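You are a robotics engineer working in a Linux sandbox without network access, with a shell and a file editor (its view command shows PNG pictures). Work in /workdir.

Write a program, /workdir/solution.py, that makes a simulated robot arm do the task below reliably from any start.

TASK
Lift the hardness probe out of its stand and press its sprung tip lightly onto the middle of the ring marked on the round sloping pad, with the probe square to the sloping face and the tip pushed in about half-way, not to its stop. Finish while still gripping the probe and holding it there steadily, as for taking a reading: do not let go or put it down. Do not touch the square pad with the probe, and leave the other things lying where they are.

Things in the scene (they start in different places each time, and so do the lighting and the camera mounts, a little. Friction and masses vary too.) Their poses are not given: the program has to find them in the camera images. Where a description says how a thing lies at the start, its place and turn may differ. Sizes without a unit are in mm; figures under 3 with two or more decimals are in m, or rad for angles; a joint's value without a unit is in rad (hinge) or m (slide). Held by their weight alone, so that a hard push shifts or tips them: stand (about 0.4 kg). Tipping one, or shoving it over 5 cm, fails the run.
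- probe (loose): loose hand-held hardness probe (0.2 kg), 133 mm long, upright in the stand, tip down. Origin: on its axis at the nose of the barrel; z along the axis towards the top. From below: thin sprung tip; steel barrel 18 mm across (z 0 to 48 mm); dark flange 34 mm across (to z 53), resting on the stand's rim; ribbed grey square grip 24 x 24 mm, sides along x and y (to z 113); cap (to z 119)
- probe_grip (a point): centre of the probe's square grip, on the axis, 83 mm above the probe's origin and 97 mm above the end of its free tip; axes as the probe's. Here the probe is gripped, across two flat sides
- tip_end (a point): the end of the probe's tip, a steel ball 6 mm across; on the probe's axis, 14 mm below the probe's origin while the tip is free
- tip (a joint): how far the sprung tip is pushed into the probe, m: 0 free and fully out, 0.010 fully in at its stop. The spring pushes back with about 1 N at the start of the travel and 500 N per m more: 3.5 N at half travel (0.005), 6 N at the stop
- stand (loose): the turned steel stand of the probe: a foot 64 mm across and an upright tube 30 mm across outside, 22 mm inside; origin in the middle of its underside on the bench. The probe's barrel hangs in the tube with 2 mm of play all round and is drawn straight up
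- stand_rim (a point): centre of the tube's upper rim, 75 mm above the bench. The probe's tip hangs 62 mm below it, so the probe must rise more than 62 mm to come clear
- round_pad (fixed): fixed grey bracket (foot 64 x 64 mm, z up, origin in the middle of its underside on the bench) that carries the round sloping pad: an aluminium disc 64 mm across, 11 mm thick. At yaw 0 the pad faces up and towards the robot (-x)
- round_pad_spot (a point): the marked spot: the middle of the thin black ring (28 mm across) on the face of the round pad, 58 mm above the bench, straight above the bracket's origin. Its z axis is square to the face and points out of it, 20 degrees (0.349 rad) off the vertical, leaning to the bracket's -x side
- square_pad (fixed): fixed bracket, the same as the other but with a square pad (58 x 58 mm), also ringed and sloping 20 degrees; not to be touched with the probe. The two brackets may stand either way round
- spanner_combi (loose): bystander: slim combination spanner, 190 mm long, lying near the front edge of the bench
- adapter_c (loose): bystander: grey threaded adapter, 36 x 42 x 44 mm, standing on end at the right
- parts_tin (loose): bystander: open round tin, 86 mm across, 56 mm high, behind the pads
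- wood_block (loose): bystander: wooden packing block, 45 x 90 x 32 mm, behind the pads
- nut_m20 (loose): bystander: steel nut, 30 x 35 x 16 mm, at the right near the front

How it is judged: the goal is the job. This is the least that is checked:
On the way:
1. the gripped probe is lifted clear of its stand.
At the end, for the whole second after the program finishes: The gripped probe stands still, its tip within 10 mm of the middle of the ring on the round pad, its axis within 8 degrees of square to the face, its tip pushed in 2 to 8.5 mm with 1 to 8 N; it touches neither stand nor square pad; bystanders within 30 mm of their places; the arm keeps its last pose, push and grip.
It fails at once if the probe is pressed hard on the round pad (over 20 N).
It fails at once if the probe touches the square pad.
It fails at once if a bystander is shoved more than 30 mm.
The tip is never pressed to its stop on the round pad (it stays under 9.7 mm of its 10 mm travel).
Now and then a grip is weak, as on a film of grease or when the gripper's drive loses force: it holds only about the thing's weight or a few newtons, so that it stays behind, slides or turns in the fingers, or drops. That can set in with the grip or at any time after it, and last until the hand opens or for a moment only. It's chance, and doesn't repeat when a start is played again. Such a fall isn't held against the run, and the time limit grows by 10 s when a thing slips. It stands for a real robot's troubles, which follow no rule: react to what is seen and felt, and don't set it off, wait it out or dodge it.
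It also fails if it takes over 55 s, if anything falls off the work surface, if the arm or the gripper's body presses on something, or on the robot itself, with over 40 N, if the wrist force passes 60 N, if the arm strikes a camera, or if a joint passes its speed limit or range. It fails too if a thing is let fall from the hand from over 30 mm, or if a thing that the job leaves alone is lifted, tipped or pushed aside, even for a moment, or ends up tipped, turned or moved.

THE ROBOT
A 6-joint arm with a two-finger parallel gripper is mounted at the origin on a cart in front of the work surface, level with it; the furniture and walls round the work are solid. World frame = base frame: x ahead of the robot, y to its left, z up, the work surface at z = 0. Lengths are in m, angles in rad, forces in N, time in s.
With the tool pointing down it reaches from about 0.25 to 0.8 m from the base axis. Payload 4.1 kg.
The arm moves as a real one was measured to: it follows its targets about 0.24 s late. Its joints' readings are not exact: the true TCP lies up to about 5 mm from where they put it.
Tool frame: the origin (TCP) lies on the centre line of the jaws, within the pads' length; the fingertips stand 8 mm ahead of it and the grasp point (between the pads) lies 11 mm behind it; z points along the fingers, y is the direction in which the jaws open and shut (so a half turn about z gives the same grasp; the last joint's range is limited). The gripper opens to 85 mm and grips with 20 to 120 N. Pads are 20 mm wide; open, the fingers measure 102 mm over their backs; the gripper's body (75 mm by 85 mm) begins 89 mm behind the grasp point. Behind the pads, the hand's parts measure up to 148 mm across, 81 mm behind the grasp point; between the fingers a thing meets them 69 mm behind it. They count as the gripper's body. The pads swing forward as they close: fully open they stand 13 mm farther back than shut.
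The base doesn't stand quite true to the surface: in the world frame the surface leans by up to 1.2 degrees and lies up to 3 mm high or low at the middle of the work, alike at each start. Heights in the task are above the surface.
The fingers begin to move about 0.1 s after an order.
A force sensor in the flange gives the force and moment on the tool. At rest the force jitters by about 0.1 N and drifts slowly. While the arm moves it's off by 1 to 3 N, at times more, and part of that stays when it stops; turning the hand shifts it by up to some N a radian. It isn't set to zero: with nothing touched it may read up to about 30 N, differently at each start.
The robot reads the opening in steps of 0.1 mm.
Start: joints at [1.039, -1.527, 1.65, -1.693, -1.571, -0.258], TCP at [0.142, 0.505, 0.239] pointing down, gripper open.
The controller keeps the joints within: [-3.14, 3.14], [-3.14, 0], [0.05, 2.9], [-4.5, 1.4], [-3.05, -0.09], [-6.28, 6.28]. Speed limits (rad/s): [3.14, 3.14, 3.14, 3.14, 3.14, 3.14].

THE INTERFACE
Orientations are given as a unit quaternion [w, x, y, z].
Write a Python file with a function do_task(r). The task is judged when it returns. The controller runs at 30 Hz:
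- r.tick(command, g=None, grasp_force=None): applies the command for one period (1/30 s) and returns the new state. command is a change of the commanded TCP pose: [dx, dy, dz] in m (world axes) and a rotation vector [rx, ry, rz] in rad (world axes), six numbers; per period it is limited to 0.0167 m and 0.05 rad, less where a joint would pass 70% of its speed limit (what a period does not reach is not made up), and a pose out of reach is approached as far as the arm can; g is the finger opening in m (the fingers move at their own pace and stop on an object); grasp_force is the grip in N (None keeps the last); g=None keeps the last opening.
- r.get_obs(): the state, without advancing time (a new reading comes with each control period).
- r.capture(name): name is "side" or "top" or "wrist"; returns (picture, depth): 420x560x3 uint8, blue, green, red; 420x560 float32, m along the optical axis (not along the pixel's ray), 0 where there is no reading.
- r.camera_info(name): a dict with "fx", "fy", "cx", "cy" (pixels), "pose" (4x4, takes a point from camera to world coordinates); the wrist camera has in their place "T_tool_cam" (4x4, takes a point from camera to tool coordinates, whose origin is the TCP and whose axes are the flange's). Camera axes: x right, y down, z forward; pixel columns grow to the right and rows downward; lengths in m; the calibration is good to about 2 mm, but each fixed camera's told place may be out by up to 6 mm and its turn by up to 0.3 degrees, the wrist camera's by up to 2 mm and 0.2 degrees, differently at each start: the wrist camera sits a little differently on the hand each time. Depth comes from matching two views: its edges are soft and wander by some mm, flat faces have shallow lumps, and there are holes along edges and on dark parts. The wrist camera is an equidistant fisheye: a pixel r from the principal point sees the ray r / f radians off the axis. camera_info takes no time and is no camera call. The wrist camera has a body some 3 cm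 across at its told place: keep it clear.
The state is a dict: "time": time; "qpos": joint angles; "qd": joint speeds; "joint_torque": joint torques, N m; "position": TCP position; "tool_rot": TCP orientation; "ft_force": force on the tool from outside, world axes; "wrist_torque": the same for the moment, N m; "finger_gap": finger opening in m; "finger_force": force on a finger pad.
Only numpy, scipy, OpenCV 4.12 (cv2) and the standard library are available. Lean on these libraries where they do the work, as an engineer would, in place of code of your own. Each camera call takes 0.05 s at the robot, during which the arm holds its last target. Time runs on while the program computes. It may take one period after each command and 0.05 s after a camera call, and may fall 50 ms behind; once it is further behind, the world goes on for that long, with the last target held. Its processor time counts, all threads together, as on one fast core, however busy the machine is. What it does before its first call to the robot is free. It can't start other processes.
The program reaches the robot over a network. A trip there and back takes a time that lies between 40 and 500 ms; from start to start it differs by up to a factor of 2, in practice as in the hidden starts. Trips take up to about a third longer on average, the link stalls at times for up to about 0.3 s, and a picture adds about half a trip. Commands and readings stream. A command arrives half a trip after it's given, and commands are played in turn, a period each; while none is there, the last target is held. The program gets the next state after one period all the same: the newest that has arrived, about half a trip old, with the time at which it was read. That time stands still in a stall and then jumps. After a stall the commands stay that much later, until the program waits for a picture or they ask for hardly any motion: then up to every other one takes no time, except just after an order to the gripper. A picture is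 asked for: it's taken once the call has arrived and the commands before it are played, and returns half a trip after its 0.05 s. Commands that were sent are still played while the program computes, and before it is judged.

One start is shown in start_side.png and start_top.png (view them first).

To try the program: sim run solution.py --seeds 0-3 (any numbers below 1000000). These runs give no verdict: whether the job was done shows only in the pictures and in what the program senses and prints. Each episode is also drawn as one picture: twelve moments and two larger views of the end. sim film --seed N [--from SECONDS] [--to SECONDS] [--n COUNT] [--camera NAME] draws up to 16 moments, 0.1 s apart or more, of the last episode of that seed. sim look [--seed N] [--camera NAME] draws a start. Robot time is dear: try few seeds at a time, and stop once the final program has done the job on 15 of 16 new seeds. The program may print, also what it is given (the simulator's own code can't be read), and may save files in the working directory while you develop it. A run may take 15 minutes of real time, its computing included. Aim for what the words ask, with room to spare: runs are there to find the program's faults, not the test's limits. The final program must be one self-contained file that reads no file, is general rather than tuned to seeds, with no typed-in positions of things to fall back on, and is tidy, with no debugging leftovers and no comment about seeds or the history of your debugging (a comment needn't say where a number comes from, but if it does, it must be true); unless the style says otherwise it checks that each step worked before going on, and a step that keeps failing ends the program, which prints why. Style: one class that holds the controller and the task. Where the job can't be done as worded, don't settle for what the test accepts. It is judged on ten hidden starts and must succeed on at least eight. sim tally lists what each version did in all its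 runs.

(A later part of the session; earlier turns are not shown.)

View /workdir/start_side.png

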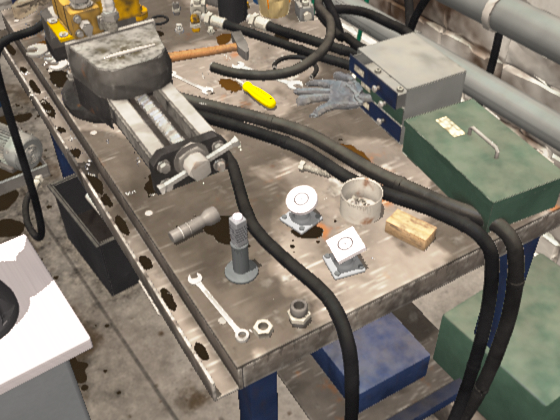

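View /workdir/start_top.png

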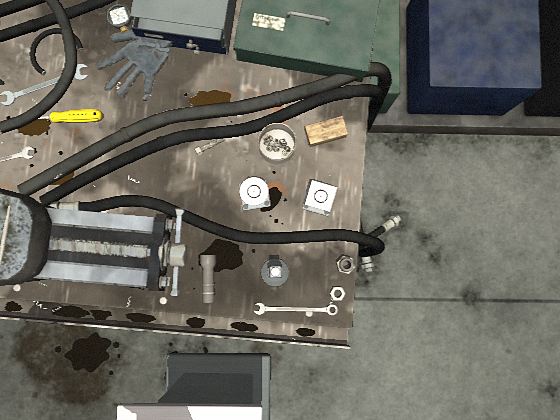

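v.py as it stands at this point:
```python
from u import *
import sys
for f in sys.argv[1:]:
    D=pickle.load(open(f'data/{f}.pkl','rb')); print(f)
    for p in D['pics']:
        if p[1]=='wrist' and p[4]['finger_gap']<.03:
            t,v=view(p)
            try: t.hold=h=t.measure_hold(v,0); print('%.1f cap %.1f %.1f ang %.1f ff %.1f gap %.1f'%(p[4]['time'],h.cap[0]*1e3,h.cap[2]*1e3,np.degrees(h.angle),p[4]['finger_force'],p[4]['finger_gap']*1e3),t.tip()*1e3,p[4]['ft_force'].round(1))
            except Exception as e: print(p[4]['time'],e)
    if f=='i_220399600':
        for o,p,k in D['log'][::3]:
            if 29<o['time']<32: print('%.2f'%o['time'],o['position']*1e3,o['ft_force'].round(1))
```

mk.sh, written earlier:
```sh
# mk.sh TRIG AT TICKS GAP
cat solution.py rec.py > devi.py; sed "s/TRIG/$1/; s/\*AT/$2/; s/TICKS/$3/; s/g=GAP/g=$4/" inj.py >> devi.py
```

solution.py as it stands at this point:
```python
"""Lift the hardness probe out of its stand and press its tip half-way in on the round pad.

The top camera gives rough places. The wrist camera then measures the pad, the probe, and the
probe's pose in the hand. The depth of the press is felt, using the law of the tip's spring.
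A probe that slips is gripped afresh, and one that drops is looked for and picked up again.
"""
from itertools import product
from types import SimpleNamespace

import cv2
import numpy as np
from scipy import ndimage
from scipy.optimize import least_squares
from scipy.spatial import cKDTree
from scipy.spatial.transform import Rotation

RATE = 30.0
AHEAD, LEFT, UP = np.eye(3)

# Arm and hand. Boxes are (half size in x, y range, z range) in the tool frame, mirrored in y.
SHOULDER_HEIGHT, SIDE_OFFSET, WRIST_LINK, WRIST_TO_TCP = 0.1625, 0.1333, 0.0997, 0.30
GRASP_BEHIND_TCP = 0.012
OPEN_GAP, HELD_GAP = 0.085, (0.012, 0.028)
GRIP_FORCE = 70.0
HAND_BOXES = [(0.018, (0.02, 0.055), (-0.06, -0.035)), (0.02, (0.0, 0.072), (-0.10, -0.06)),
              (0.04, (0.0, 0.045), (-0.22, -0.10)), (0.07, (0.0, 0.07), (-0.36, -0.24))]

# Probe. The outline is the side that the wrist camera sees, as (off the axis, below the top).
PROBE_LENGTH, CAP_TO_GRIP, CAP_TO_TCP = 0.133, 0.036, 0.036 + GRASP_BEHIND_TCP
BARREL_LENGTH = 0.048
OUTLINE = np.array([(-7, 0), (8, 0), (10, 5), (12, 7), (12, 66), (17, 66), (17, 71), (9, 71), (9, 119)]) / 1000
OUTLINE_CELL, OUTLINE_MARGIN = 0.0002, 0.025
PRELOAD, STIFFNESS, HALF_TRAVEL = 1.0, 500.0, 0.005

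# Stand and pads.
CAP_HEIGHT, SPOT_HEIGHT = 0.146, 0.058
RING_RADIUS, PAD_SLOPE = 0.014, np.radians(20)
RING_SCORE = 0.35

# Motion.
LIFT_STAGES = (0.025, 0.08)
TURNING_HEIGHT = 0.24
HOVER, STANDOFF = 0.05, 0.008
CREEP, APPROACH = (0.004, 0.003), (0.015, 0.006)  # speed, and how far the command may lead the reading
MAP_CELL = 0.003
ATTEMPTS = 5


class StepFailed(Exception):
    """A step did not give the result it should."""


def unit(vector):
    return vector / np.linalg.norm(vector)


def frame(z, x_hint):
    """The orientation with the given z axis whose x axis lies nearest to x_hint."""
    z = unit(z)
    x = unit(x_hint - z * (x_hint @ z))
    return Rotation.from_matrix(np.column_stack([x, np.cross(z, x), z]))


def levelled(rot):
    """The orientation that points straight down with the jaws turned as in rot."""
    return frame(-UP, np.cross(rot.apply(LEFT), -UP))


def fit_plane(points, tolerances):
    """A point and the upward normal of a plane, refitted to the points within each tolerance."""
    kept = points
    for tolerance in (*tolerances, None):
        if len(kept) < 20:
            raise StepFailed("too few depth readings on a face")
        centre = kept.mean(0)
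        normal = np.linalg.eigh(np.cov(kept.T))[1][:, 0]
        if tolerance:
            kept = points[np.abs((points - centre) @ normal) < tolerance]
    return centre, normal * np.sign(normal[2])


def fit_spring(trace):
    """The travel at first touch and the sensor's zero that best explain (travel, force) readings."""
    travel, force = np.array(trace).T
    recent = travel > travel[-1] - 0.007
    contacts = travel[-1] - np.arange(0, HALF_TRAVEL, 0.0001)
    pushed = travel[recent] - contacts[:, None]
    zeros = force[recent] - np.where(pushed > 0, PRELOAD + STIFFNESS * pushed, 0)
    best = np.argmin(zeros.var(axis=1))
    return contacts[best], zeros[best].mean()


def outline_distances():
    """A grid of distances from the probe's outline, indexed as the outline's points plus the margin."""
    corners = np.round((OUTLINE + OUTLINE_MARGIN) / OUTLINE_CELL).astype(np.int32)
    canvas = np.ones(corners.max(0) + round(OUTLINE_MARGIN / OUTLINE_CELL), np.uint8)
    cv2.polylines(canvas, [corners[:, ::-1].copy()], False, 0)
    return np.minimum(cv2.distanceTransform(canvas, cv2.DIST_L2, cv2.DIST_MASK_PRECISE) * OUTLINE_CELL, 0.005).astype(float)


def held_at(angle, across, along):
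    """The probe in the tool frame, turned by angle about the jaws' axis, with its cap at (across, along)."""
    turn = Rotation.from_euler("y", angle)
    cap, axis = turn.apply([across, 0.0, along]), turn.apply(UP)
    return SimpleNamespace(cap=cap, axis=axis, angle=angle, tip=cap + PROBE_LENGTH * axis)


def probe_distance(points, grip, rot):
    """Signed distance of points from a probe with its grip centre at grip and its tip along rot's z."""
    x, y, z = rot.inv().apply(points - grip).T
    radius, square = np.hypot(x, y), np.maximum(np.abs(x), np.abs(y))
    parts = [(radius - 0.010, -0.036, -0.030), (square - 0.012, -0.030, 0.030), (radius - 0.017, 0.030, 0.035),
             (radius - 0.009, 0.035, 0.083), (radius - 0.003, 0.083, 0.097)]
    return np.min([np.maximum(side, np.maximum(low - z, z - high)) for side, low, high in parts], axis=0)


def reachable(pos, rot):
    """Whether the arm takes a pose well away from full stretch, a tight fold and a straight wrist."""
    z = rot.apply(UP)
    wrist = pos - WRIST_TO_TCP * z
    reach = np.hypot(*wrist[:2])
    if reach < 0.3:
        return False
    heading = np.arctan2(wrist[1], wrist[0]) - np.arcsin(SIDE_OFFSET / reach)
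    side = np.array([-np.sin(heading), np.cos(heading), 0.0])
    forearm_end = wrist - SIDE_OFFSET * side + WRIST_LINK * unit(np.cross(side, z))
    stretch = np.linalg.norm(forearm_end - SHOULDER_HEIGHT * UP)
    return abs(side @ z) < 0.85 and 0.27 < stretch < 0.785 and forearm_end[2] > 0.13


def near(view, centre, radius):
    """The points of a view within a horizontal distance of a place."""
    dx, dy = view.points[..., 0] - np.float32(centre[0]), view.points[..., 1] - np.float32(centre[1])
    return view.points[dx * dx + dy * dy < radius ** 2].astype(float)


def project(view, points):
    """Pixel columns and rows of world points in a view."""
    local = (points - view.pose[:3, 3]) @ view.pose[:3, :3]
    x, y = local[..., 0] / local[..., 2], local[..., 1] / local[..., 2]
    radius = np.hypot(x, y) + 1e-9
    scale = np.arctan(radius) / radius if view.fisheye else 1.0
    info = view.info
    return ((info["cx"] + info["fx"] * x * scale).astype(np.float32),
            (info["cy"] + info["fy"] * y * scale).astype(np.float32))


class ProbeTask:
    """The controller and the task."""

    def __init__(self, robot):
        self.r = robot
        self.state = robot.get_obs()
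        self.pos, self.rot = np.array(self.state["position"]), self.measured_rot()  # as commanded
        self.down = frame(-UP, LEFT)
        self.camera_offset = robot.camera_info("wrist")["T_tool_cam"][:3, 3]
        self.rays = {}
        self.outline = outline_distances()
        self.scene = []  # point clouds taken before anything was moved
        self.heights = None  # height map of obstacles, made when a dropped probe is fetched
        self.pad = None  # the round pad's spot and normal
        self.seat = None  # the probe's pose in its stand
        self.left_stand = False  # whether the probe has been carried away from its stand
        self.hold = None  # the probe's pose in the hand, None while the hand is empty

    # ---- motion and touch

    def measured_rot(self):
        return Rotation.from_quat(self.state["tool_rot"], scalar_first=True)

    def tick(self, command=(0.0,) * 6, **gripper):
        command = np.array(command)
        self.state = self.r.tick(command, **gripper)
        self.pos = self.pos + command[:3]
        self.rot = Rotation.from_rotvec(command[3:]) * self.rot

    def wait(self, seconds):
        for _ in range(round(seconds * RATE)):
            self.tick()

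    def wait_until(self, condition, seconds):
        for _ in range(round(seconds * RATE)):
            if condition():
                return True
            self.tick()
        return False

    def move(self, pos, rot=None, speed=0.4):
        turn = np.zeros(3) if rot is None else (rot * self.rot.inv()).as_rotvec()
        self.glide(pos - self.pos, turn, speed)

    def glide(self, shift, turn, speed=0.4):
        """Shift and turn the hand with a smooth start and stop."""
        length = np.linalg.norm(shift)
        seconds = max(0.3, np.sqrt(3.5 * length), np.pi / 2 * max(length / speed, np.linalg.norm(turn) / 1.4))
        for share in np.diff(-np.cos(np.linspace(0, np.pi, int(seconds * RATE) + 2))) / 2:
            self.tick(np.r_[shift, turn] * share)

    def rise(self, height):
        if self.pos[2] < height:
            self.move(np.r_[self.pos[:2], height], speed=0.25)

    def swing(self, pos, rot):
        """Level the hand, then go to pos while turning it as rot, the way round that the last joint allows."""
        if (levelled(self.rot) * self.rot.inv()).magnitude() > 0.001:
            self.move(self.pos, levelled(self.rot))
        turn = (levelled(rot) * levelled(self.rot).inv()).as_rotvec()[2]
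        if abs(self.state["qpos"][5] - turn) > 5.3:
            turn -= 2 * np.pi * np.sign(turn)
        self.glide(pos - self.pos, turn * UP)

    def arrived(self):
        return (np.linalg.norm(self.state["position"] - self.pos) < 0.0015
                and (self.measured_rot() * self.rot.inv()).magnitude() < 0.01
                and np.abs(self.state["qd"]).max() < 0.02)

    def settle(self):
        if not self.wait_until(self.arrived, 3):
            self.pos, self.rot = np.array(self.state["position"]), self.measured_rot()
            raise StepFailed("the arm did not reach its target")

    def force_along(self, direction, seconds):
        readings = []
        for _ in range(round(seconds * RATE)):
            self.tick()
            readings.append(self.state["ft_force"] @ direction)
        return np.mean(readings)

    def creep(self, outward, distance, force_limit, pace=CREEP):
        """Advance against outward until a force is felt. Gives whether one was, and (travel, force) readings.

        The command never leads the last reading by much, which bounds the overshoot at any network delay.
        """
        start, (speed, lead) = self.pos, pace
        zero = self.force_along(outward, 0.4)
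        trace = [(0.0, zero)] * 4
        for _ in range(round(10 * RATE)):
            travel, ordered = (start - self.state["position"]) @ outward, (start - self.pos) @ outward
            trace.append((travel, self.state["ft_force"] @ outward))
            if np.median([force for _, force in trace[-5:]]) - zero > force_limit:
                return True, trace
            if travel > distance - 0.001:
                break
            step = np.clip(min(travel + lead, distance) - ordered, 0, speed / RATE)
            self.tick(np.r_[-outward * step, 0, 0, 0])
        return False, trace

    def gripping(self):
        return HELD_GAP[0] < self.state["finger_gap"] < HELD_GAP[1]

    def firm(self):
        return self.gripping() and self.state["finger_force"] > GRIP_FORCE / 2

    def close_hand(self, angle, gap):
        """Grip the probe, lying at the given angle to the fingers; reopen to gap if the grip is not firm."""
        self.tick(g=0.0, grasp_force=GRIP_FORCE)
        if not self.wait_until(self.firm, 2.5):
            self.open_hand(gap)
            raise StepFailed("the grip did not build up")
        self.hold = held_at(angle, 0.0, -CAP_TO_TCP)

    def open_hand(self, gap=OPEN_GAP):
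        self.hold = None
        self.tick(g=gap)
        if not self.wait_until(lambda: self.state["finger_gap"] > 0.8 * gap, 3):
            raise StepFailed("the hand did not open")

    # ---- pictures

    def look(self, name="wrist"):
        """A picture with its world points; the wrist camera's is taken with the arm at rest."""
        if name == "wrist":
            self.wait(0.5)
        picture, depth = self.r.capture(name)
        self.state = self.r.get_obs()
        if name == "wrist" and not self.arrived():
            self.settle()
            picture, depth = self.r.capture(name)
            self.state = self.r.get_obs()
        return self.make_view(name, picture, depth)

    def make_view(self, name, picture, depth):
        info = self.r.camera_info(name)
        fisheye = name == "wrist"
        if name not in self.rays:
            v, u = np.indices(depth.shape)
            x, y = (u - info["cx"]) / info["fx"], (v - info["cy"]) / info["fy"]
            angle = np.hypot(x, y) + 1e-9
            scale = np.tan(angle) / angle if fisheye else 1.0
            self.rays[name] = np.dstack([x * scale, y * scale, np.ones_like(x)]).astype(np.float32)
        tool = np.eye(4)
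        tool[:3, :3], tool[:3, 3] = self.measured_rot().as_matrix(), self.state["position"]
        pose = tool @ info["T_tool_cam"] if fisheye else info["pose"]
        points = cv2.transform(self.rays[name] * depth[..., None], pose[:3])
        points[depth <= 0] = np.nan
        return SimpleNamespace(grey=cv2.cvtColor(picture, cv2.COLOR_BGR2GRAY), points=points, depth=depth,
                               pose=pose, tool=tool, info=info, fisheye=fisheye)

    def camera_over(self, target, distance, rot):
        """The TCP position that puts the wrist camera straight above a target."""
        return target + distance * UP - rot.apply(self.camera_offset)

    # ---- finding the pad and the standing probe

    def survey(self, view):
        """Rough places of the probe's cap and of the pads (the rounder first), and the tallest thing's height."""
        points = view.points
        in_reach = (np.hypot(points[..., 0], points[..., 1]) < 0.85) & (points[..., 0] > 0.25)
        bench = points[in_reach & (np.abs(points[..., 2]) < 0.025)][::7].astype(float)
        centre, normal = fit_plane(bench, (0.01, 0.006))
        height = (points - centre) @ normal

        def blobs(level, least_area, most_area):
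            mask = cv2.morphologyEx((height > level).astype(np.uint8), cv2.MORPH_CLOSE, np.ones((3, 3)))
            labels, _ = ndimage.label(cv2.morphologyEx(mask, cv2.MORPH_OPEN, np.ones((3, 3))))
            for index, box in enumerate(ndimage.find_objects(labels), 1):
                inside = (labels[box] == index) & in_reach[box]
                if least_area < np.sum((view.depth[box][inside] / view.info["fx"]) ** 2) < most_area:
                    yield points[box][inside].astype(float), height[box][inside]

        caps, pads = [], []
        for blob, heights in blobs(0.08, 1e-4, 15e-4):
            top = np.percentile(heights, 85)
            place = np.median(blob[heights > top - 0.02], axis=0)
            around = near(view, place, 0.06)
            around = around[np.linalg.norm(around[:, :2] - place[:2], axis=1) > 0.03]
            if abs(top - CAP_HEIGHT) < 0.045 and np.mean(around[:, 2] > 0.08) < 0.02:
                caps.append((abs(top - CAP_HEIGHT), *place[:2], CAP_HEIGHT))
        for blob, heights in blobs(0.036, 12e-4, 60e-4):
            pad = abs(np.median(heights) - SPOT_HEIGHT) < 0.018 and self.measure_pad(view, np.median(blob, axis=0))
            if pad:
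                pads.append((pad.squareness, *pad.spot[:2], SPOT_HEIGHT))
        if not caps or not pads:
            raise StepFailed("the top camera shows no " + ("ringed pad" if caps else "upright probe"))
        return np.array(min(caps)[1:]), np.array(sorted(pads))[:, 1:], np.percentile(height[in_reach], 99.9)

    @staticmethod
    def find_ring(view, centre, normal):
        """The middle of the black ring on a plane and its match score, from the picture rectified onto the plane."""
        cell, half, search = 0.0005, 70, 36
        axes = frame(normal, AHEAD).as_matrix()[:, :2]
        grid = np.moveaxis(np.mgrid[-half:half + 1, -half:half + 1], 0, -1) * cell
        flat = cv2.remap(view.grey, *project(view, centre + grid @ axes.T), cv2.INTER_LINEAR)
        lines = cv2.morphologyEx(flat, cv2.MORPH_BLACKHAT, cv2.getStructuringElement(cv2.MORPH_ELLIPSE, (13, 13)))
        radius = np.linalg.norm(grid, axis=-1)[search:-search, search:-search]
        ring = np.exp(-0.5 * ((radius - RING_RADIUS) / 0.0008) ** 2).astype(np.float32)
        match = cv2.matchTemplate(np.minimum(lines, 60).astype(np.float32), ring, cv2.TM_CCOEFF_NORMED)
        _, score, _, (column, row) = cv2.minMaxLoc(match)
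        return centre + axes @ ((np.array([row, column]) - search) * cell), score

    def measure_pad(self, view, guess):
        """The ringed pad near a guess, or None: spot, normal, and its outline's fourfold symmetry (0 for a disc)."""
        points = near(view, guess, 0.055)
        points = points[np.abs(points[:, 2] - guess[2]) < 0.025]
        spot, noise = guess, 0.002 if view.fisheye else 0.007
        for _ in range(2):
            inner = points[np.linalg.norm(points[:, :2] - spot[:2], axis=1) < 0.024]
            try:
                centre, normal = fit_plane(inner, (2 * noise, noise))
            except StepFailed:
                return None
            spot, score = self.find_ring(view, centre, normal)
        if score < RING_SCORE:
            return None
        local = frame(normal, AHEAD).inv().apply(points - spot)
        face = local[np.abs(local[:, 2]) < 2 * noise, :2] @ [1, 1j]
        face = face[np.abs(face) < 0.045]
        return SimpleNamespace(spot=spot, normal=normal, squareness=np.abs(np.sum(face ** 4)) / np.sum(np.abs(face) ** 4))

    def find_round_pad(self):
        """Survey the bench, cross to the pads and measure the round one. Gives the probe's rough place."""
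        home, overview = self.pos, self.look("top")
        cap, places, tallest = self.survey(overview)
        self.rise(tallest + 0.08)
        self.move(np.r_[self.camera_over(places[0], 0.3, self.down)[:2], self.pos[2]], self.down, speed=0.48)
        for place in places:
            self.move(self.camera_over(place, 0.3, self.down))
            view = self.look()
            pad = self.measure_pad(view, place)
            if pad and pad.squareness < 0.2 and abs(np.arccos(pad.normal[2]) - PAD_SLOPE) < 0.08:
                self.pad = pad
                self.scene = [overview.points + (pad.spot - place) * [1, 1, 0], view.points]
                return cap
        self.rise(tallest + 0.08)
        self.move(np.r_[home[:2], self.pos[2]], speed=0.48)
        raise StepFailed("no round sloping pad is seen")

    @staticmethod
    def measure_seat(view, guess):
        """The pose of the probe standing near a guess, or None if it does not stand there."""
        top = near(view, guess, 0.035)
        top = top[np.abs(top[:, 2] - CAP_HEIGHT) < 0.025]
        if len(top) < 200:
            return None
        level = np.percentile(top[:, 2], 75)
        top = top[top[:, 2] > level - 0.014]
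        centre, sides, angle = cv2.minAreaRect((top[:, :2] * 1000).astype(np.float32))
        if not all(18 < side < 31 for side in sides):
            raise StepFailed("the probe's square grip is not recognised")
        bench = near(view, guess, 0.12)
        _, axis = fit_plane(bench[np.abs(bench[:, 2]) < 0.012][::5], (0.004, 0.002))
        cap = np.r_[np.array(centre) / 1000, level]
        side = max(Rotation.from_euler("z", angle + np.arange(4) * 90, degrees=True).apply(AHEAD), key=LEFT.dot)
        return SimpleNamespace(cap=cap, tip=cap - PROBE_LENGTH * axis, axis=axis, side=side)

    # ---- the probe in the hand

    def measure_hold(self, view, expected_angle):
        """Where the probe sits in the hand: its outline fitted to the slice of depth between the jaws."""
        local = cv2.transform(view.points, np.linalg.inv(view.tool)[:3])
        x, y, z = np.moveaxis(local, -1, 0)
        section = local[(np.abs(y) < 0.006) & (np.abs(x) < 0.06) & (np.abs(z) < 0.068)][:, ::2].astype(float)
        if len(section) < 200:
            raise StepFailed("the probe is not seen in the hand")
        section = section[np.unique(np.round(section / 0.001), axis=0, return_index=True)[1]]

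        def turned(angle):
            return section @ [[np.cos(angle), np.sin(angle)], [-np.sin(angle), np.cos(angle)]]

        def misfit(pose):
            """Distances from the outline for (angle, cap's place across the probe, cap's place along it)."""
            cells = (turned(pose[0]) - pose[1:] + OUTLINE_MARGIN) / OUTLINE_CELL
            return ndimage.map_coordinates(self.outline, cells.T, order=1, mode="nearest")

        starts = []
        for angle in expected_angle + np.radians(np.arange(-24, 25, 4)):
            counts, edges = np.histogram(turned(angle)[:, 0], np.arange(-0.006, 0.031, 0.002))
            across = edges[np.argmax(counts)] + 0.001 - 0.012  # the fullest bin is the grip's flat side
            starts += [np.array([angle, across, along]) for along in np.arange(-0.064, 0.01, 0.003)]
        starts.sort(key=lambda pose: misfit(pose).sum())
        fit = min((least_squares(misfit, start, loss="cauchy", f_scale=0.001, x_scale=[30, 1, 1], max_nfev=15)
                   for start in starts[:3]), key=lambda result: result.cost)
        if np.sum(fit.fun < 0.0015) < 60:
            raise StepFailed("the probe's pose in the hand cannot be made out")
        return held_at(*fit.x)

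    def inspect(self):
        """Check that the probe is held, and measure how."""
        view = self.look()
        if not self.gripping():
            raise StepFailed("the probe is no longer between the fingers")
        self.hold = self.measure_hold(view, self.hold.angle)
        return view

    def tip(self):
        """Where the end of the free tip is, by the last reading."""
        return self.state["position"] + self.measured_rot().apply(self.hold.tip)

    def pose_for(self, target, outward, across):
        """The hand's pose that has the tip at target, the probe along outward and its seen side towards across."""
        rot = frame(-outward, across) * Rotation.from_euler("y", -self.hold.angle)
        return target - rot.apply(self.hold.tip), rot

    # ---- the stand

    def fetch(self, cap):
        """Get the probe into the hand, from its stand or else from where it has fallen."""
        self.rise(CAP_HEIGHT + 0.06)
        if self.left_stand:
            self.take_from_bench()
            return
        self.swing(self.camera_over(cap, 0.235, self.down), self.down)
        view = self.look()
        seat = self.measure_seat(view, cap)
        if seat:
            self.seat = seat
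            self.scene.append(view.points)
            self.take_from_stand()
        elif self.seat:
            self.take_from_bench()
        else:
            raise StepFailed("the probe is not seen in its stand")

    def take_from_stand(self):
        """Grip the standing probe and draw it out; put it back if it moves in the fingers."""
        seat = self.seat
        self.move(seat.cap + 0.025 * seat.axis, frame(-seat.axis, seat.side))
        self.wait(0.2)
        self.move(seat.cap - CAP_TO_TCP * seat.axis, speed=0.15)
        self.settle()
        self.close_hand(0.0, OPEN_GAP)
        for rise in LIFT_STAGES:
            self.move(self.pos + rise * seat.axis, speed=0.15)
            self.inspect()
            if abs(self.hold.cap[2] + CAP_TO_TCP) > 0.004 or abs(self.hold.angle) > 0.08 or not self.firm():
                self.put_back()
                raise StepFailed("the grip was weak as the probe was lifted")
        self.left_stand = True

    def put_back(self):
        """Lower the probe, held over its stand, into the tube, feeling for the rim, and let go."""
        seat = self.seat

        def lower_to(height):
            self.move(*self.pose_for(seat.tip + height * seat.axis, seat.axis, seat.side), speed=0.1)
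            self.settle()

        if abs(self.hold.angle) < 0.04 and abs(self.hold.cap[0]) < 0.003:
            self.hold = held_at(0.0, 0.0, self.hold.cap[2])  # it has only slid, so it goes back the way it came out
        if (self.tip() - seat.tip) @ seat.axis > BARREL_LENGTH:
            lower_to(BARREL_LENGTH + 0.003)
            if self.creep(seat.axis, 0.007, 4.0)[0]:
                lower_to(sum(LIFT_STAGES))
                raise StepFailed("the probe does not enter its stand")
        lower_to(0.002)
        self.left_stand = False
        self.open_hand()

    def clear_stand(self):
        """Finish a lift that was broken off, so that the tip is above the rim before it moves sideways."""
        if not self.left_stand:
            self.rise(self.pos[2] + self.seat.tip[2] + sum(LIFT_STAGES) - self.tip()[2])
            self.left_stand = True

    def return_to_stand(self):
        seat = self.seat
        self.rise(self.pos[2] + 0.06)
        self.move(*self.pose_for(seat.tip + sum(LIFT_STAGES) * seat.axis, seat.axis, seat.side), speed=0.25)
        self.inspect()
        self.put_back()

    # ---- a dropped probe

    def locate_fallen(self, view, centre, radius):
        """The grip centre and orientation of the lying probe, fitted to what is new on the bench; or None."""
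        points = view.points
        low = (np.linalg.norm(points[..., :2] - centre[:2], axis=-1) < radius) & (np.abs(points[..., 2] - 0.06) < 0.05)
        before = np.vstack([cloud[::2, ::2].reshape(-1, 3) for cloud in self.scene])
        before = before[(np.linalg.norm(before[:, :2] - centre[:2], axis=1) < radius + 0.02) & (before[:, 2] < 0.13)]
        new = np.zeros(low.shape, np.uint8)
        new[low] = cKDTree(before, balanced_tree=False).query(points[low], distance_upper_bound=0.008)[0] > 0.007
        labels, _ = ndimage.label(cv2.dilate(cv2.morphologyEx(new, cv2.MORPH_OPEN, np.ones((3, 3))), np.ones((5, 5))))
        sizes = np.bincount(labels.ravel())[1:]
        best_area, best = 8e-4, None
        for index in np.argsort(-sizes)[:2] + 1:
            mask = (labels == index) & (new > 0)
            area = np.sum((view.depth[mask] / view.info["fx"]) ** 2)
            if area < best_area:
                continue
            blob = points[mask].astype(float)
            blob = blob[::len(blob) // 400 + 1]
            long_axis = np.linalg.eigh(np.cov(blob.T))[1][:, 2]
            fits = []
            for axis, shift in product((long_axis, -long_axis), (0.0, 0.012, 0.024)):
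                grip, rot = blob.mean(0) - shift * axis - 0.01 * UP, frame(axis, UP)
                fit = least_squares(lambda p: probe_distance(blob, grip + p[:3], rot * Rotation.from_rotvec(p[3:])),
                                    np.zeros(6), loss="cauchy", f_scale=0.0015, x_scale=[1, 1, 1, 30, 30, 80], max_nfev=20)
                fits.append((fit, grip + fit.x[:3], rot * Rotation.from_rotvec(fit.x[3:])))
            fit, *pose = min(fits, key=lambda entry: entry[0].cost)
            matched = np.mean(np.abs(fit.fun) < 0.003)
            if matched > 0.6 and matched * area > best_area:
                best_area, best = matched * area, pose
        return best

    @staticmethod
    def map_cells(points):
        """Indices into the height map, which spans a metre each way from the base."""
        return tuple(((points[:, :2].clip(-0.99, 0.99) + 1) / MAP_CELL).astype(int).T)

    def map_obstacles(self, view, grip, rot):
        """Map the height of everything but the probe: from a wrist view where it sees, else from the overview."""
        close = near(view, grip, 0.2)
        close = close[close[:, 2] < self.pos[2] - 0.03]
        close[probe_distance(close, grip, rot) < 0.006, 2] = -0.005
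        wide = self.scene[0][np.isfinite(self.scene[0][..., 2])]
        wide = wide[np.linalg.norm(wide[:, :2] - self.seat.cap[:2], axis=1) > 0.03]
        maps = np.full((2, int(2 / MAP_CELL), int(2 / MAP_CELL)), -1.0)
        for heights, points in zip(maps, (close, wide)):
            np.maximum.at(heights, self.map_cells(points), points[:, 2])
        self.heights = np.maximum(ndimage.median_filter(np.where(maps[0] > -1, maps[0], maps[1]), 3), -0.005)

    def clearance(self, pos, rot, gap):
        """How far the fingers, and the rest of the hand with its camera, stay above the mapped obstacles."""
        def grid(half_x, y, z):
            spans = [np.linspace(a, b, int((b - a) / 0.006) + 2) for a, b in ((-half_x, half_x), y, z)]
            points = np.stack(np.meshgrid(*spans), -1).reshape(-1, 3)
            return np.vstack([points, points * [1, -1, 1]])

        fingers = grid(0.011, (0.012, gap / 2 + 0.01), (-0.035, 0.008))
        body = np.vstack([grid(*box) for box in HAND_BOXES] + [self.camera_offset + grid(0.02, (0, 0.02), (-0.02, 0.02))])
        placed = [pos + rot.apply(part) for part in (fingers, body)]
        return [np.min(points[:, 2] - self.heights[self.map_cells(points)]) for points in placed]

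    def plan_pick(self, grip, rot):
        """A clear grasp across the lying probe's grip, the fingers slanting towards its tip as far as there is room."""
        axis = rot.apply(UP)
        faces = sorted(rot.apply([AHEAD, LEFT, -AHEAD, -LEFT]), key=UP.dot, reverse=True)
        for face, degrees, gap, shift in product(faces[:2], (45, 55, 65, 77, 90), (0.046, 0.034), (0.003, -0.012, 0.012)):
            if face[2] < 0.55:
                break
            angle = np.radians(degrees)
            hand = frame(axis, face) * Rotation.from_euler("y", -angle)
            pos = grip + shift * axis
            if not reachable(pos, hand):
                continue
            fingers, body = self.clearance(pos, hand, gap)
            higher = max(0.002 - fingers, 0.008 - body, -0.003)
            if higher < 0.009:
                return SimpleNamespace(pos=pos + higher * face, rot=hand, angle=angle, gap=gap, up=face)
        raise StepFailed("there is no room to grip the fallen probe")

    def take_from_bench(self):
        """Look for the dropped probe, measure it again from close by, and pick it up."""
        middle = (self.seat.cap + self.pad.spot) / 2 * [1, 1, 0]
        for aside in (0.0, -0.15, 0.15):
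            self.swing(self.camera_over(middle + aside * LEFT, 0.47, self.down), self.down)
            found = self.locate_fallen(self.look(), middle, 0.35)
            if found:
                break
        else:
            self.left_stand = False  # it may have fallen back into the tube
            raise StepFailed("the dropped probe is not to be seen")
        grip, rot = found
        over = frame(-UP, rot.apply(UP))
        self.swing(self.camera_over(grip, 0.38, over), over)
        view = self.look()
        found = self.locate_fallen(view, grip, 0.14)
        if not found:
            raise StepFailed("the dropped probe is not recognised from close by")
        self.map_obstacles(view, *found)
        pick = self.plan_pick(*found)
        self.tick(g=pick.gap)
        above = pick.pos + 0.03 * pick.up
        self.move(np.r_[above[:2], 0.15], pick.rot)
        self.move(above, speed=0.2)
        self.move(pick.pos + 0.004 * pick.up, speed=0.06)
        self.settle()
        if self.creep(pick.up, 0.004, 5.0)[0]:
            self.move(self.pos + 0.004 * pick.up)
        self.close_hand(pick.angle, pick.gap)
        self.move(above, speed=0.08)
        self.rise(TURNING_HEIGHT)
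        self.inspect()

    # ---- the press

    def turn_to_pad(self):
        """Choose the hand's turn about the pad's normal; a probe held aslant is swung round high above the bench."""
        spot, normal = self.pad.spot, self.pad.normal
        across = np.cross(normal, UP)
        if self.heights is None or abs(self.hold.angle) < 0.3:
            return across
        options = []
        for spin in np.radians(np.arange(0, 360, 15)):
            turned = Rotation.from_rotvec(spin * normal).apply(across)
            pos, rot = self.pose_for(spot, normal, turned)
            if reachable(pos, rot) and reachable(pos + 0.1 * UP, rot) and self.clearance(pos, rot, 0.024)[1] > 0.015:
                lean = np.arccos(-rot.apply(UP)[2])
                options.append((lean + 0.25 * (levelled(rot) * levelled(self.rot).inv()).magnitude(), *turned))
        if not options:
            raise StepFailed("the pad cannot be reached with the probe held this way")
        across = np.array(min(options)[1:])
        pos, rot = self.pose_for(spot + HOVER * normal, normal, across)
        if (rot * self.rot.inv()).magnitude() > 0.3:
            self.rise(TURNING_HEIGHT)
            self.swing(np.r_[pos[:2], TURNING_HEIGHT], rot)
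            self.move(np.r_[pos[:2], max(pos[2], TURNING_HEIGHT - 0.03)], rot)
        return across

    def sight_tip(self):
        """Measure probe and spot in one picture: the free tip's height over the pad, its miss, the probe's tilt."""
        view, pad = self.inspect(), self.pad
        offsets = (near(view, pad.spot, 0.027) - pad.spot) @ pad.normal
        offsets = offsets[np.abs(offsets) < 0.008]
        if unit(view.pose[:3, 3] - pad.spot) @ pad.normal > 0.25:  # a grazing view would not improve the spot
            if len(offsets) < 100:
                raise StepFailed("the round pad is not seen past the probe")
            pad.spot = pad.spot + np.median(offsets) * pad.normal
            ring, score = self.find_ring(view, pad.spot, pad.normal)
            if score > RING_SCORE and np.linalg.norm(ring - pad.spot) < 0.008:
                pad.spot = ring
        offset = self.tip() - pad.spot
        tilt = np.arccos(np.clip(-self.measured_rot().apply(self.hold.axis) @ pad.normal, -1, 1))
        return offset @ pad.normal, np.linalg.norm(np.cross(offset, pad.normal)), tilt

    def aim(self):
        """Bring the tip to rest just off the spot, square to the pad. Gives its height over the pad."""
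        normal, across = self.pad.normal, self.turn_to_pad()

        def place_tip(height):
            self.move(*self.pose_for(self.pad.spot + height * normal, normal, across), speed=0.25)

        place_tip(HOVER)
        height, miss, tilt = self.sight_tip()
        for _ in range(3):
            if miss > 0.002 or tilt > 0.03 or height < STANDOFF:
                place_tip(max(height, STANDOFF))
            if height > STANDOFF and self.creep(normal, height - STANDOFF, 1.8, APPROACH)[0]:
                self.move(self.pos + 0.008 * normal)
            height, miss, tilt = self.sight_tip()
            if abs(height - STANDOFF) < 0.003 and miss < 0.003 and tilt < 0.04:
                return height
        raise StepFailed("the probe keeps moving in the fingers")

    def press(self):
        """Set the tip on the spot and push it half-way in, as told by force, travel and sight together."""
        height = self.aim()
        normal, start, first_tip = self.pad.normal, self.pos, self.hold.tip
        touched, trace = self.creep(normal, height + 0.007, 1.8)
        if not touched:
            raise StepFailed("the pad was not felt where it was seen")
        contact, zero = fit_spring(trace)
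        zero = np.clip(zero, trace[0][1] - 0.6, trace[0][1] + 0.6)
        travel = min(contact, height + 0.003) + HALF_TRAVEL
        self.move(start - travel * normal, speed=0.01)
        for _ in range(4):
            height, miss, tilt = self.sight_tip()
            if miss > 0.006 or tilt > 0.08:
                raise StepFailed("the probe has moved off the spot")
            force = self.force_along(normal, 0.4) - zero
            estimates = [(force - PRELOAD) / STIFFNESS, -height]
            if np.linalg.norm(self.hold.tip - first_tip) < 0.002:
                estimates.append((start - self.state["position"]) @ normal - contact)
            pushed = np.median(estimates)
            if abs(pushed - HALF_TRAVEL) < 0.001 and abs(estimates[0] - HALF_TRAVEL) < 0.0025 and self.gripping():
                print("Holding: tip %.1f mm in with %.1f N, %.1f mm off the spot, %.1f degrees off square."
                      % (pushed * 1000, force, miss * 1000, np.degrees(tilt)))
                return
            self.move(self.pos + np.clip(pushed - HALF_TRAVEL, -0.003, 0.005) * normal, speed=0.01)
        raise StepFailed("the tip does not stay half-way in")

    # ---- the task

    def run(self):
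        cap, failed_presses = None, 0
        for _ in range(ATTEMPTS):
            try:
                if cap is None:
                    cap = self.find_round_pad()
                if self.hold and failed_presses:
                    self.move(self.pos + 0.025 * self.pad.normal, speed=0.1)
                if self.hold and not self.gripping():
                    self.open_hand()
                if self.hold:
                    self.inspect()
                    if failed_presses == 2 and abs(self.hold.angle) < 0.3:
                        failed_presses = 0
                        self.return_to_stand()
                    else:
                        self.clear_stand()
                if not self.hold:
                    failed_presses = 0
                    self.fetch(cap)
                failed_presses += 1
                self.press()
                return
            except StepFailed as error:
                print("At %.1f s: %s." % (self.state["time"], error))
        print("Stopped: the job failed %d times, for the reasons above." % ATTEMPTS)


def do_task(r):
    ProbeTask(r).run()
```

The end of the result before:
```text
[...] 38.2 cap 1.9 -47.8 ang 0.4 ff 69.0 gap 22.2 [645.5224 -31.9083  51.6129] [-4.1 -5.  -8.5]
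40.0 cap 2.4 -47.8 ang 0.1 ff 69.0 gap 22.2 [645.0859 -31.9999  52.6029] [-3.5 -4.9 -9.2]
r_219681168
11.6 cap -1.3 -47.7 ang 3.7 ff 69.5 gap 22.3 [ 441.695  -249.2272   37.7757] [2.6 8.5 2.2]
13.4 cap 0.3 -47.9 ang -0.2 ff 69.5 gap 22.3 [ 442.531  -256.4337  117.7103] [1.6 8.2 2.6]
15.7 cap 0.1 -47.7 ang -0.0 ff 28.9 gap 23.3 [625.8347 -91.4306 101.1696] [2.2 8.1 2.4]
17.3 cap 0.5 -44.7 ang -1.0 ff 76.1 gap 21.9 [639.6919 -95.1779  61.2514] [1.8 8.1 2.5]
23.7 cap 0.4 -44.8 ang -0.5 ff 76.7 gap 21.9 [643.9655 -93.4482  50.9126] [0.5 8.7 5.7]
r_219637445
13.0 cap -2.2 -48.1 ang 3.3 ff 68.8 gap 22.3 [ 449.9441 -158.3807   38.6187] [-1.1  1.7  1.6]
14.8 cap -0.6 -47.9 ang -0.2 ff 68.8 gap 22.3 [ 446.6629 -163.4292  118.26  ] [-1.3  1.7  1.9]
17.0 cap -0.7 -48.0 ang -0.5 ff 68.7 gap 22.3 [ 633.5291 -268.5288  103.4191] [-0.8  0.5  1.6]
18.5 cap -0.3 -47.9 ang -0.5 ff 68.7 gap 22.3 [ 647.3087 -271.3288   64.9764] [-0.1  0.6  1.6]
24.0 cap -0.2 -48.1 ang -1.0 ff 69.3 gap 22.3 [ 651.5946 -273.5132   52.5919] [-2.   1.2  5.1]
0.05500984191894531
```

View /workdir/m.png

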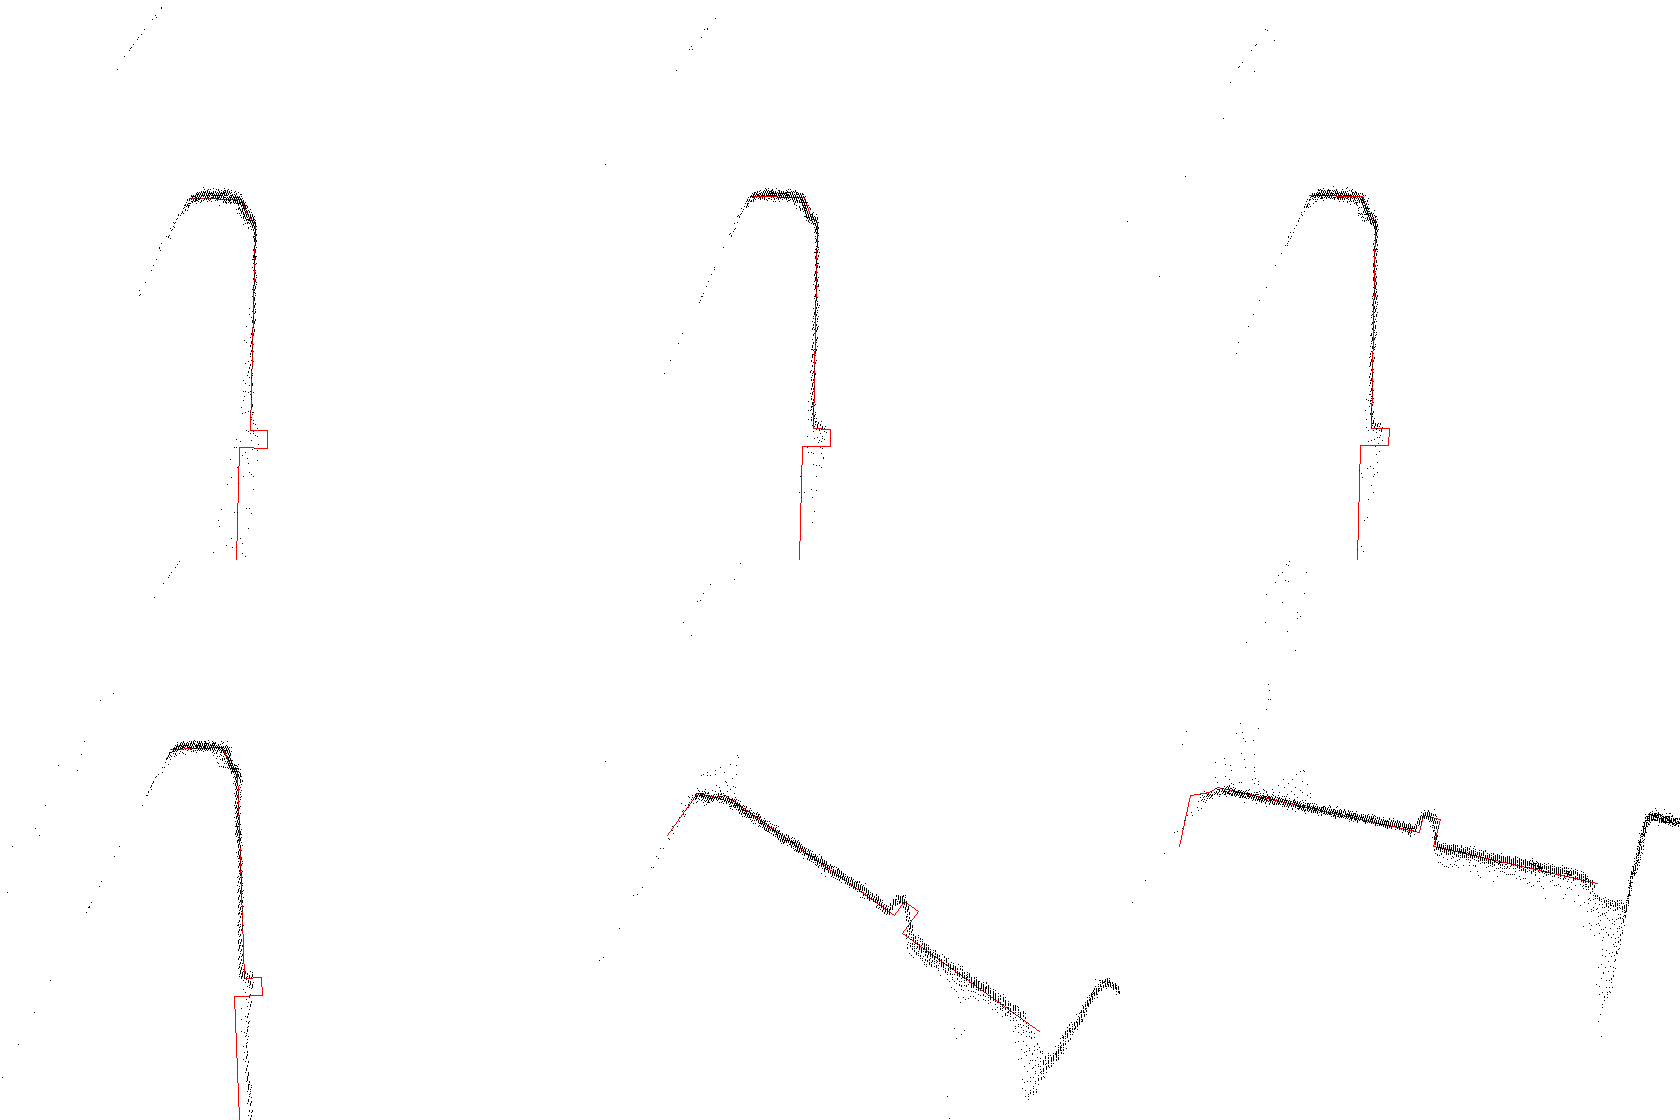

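```bash
cd /workdir; python3 - <<'E'
s=open('solution.py').read()
s=s.replace("""def outline_distances():
    \"\"\"A grid of distances from the probe's outline, indexed as the outline's points plus the margin.\"\"\"
    corners = np.round((OUTLINE +""","""def outline_distances(outline):
    \"\"\"A grid of distances from an outline, indexed as the outline's points plus the margin.\"\"\"
    corners = np.round((outline +""")
s=s.replace("self.outline = outline_distances()","self.outlines = outline_distances(OUTLINE[:-2]), outline_distances(OUTLINE)")
s=s.replace("ndimage.map_coordinates(self.outline,","ndimage.map_coordinates(outline,")
s=s.replace('''        def turned(angle):''','''        outline = self.outlines[int(expected_angle > SLANTED)]  # unless it is held aslant, the flange hides the barrel

        def turned(angle):''')
s=s.replace("return_index=True)[1]]\n\n        outline","return_index=True)[1]]\n        outline")
s=s.replace("abs(self.hold.angle) < 0.3","self.hold.angle < SLANTED")
s=s.replace("BARREL_LENGTH = 0.048\n","BARREL_LENGTH = 0.048\nSLANTED = 0.4  # angle to the fingers from which the probe counts as held aslant\n")
s=s.replace("HOVER, STANDOFF = 0.05, 0.008","HOVER, STANDOFF = 0.04, 0.008")
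a=s.index("    def aim(self)"); b=s.index("    # ---- the task")
s=s[:a]+'''    def aim(self):
        """Bring the tip to rest just off the spot, square to the pad. Gives its height and the force sensor's zero.

        The way down is felt, for the probe may slide in the fingers; if it lands well on the spot, it stays there.
        """
        normal, across = self.pad.normal, self.turn_to_pad()

        def place_tip(height):
            self.move(*self.pose_for(self.pad.spot + height * normal, normal, across), speed=0.25)

        place_tip(HOVER)
        height, miss, tilt = self.sight_tip()
        for _ in range(3):
            if miss > 0.003 or tilt > 0.04 or height < STANDOFF:
                place_tip(max(height, STANDOFF))
                self.settle()
            _, trace = self.creep(normal, height - STANDOFF, 1.8, APPROACH)
            height, miss, tilt = self.sight_tip()
            poised = 0.003 < height < STANDOFF + 0.004 and miss < 0.004 and tilt < 0.05
            landed = height < 0 and miss < MAX_MISS and tilt < MAX_TILT
            if poised or landed:
                return height, trace[0][1]
        raise StepFailed("the probe keeps moving in the fingers")

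    def press(self):
        """Set the tip on the spot and push it half-way in, as told by force, travel and sight together."""
        height, zero = self.aim()
        normal, start, first_tip, contact = self.pad.normal, self.pos, self.hold.tip, None
        if height > 0:
            touched, trace = self.creep(normal, height + 0.007, 1.8)
            if not touched:
                raise StepFailed("the pad was not felt where it was seen")
            contact, zero = fit_spring(trace)
            zero = np.clip(zero, trace[0][1] - 0.6, trace[0][1] + 0.6)
            self.move(start - (min(contact, height + 0.003) + HALF_TRAVEL) * normal, speed=0.01)
        for tolerance in (0.001, 0.001, 0.0015, 0.002):
            height, miss, tilt = self.sight_tip()
            if miss > MAX_MISS or tilt > MAX_TILT:
                raise StepFailed("the probe has moved off the spot")
            force = self.force_along(normal, 0.4) - zero
            by_force = (force - PRELOAD) / STIFFNESS
            if contact is None or np.linalg.norm(self.hold.tip - first_tip) > 0.003:
                pushed = (by_force - height) / 2  # the probe has slid, so the hand's travel says nothing
            else:
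                by_travel = (start - self.state["position"]) @ normal - contact
                agreed = abs(by_force - by_travel) < 0.002
                pushed = (by_force + by_travel) / 2 if agreed else np.median([by_force, by_travel, -height])
            if abs(pushed - HALF_TRAVEL) < tolerance and abs(by_force - HALF_TRAVEL) < 0.0025 and self.gripping():
                print("Holding: tip %.1f mm in with %.1f N, %.1f mm off the spot, %.1f degrees off square."
                      % (pushed * 1000, force, miss * 1000, np.degrees(tilt)))
                return
            self.move(self.pos + np.clip(pushed - HALF_TRAVEL, -0.003, 0.005) * normal, speed=0.01)
        raise StepFailed("the tip does not stay half-way in")

'''+s[b:]
s=s.replace("MAP_CELL = 0.003\n","MAX_MISS, MAX_TILT = 0.006, 0.08\nMAP_CELL = 0.003\n")
open('solution.py','w').write(s)
E
python3 v.py i_220164668 r_219637445 | cut -c1-40
sh mk.sh "np.linalg.norm((s.p-s.gripped)[:2])>0.1 and s.p[2]<s.at" "0.155,0.16" 12 0.026; sim run devi.py --seeds 25-26 | grep -v drawn
sh mk.sh "np.linalg.norm((s.p-s.gripped)[:2])>0.1 and s.p[2]<s.at" "0.14,0.142" 12 0.026; sim run devi.py --seeds 27 | grep -v drawn
sh mk.sh "np.linalg.norm((s.p-s.gripped)[:2])>s.at" "0.01,0.19" 12 0.028; sim run devi.py --seeds 28-31 | grep -v drawn
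```

```text
i_220164668
12.3 cap 1.3 -48.0 ang 0.1 ff 69.5 gap 2
14.2 cap 1.1 -31.2 ang 0.8 ff 70.3 gap 2
27.1 cap 1.8 -47.7 ang 0.9 ff 68.6 gap 2
28.9 cap 2.0 -47.8 ang 0.7 ff 68.6 gap 2
31.6 cap 2.0 -47.6 ang 0.4 ff 68.6 gap 2
33.3 cap 1.6 -47.8 ang 0.8 ff 68.6 gap 2
38.2 cap 1.6 -47.8 ang 1.0 ff 69.0 gap 2
40.0 cap 2.2 -47.8 ang 0.4 ff 69.0 gap 2
r_219637445
13.0 cap -0.6 -48.1 ang -0.0 ff 68.8 gap
14.8 cap -0.6 -47.9 ang -0.3 ff 68.8 gap
17.0 cap -0.6 -48.0 ang -0.6 ff 68.7 gap
18.5 cap -0.6 -47.8 ang 0.0 ff 68.7 gap 
24.0 cap -0.5 -48.1 ang -0.4 ff 69.3 gap
seed 25: ran (24.43 s)
  peaks (forces smoothed over 0.04 s; joint_speed as a share of its limit): {'wrist_N': 5.1, 'joint_speed': 0.4}
  printed:
    inject [ 0.619 -0.307  0.156] 18.025
    Holding: tip 4.6 mm in with 2.7 N, 2.4 mm off the spot, 2.3 degrees off square.
    data/i_220662848.pkl
seed 26: ran (24.83 s, 0.28 s of it while the program computed)
  peaks (forces smoothed over 0.04 s; joint_speed as a share of its limit): {'wrist_N': 4.83, 'joint_speed': 0.38}
  printed:
    inject [ 0.604 -0.077  0.157] 18.15
    Holding: tip 4.6 mm in with 3.2 N, 0.8 mm off the spot, 0.2 degrees off square.
    data/i_220663511.pkl
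2 run
seed 27: ran (27.74 s, 0.21 s of it while the program computed)
  peaks (forces smoothed over 0.04 s; joint_speed as a share of its limit): {'wrist_N': 5.99, 'joint_speed': 0.37}
  printed:
    inject [ 0.635 -0.067  0.141] 22.125
    Holding: tip 5.2 mm in with 3.2 N, 1.2 mm off the spot, 1.3 degrees off square.
    data/i_220721400.pkl
1 run
seed 28: ran (51.9 s, 1.18 s of it while the program computed)
  peaks (forces smoothed over 0.04 s; joint_speed as a share of its limit): {'wrist_N': 5.11, 'joint_speed': 0.48}
  printed:
    inject [ 0.59  -0.098  0.179] 13.8083
    At 15.0 s: the probe is no longer between the fingers.
    At 23.1 s: there is no room to grip the fallen probe.
    At 32.2 s: there is no room to grip the fallen probe.
    At 41.2 s: there is no room to grip the fallen probe.
    At 50.3 s: there is no room to grip the fallen probe.
    Stopped: the job failed 5 times, for the reasons above.
    data/i_220817603.pkl
seed 29: ran (43.09 s, 1.37 s of it while the program computed)
  peaks (forces smoothed over 0.04 s; joint_speed as a share of its limit): {'wrist_N': 5.45, 'joint_speed': 0.41}
  printed:
    inject [ 0.554 -0.116  0.185] 15.0083
    At 16.5 s: the probe is no longer between the fingers.
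    At 23.2 s: there is no room to grip the fallen probe.
    At 29.3 s: there is no room to grip the fallen probe.
    At 35.3 s: there is no room to grip the fallen probe.
    At 41.5 s: there is no room to grip the fallen probe.
    Stopped: the job failed 5 times, for the reasons above.
    data/i_220807789.pkl
seed 30: stopped at 55.00 s: out of time (55.0 s, 0.45 s of it while the program computed)
  peaks (forces smoothed over 0.04 s; joint_speed as a share of its limit): {'wrist_N': 6.49, 'joint_speed': 0.65}
  printed:
    inject [ 0.579 -0.187  0.178] 14.4
    At 15.6 s: the probe is no longer between the fingers.
    At 26.7 s: the arm did not reach its target.
    At 33.7 s: the arm did not reach its target.
    data/i_220826206.pkl
seed 31: ran (59.73 s, 0.55 s of it while the program computed)
  peaks (forces smoothed over 0.04 s; joint_speed as a share of its limit): {'wrist_N': 5.84, 'joint_speed': 0.6}
  printed:
    inject [ 0.585 -0.088  0.18 ] 15.2333
    At 16.7 s: the probe is no longer between the fingers.
    At 35.1 s: the arm did not reach its target.
    At 45.2 s: the arm did not reach its target.
    Holding: tip 4.5 mm in with 3.1 N, 1.6 mm off the spot, 0.2 degrees off square.
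    data/i_220831378.pkl
4 run
```

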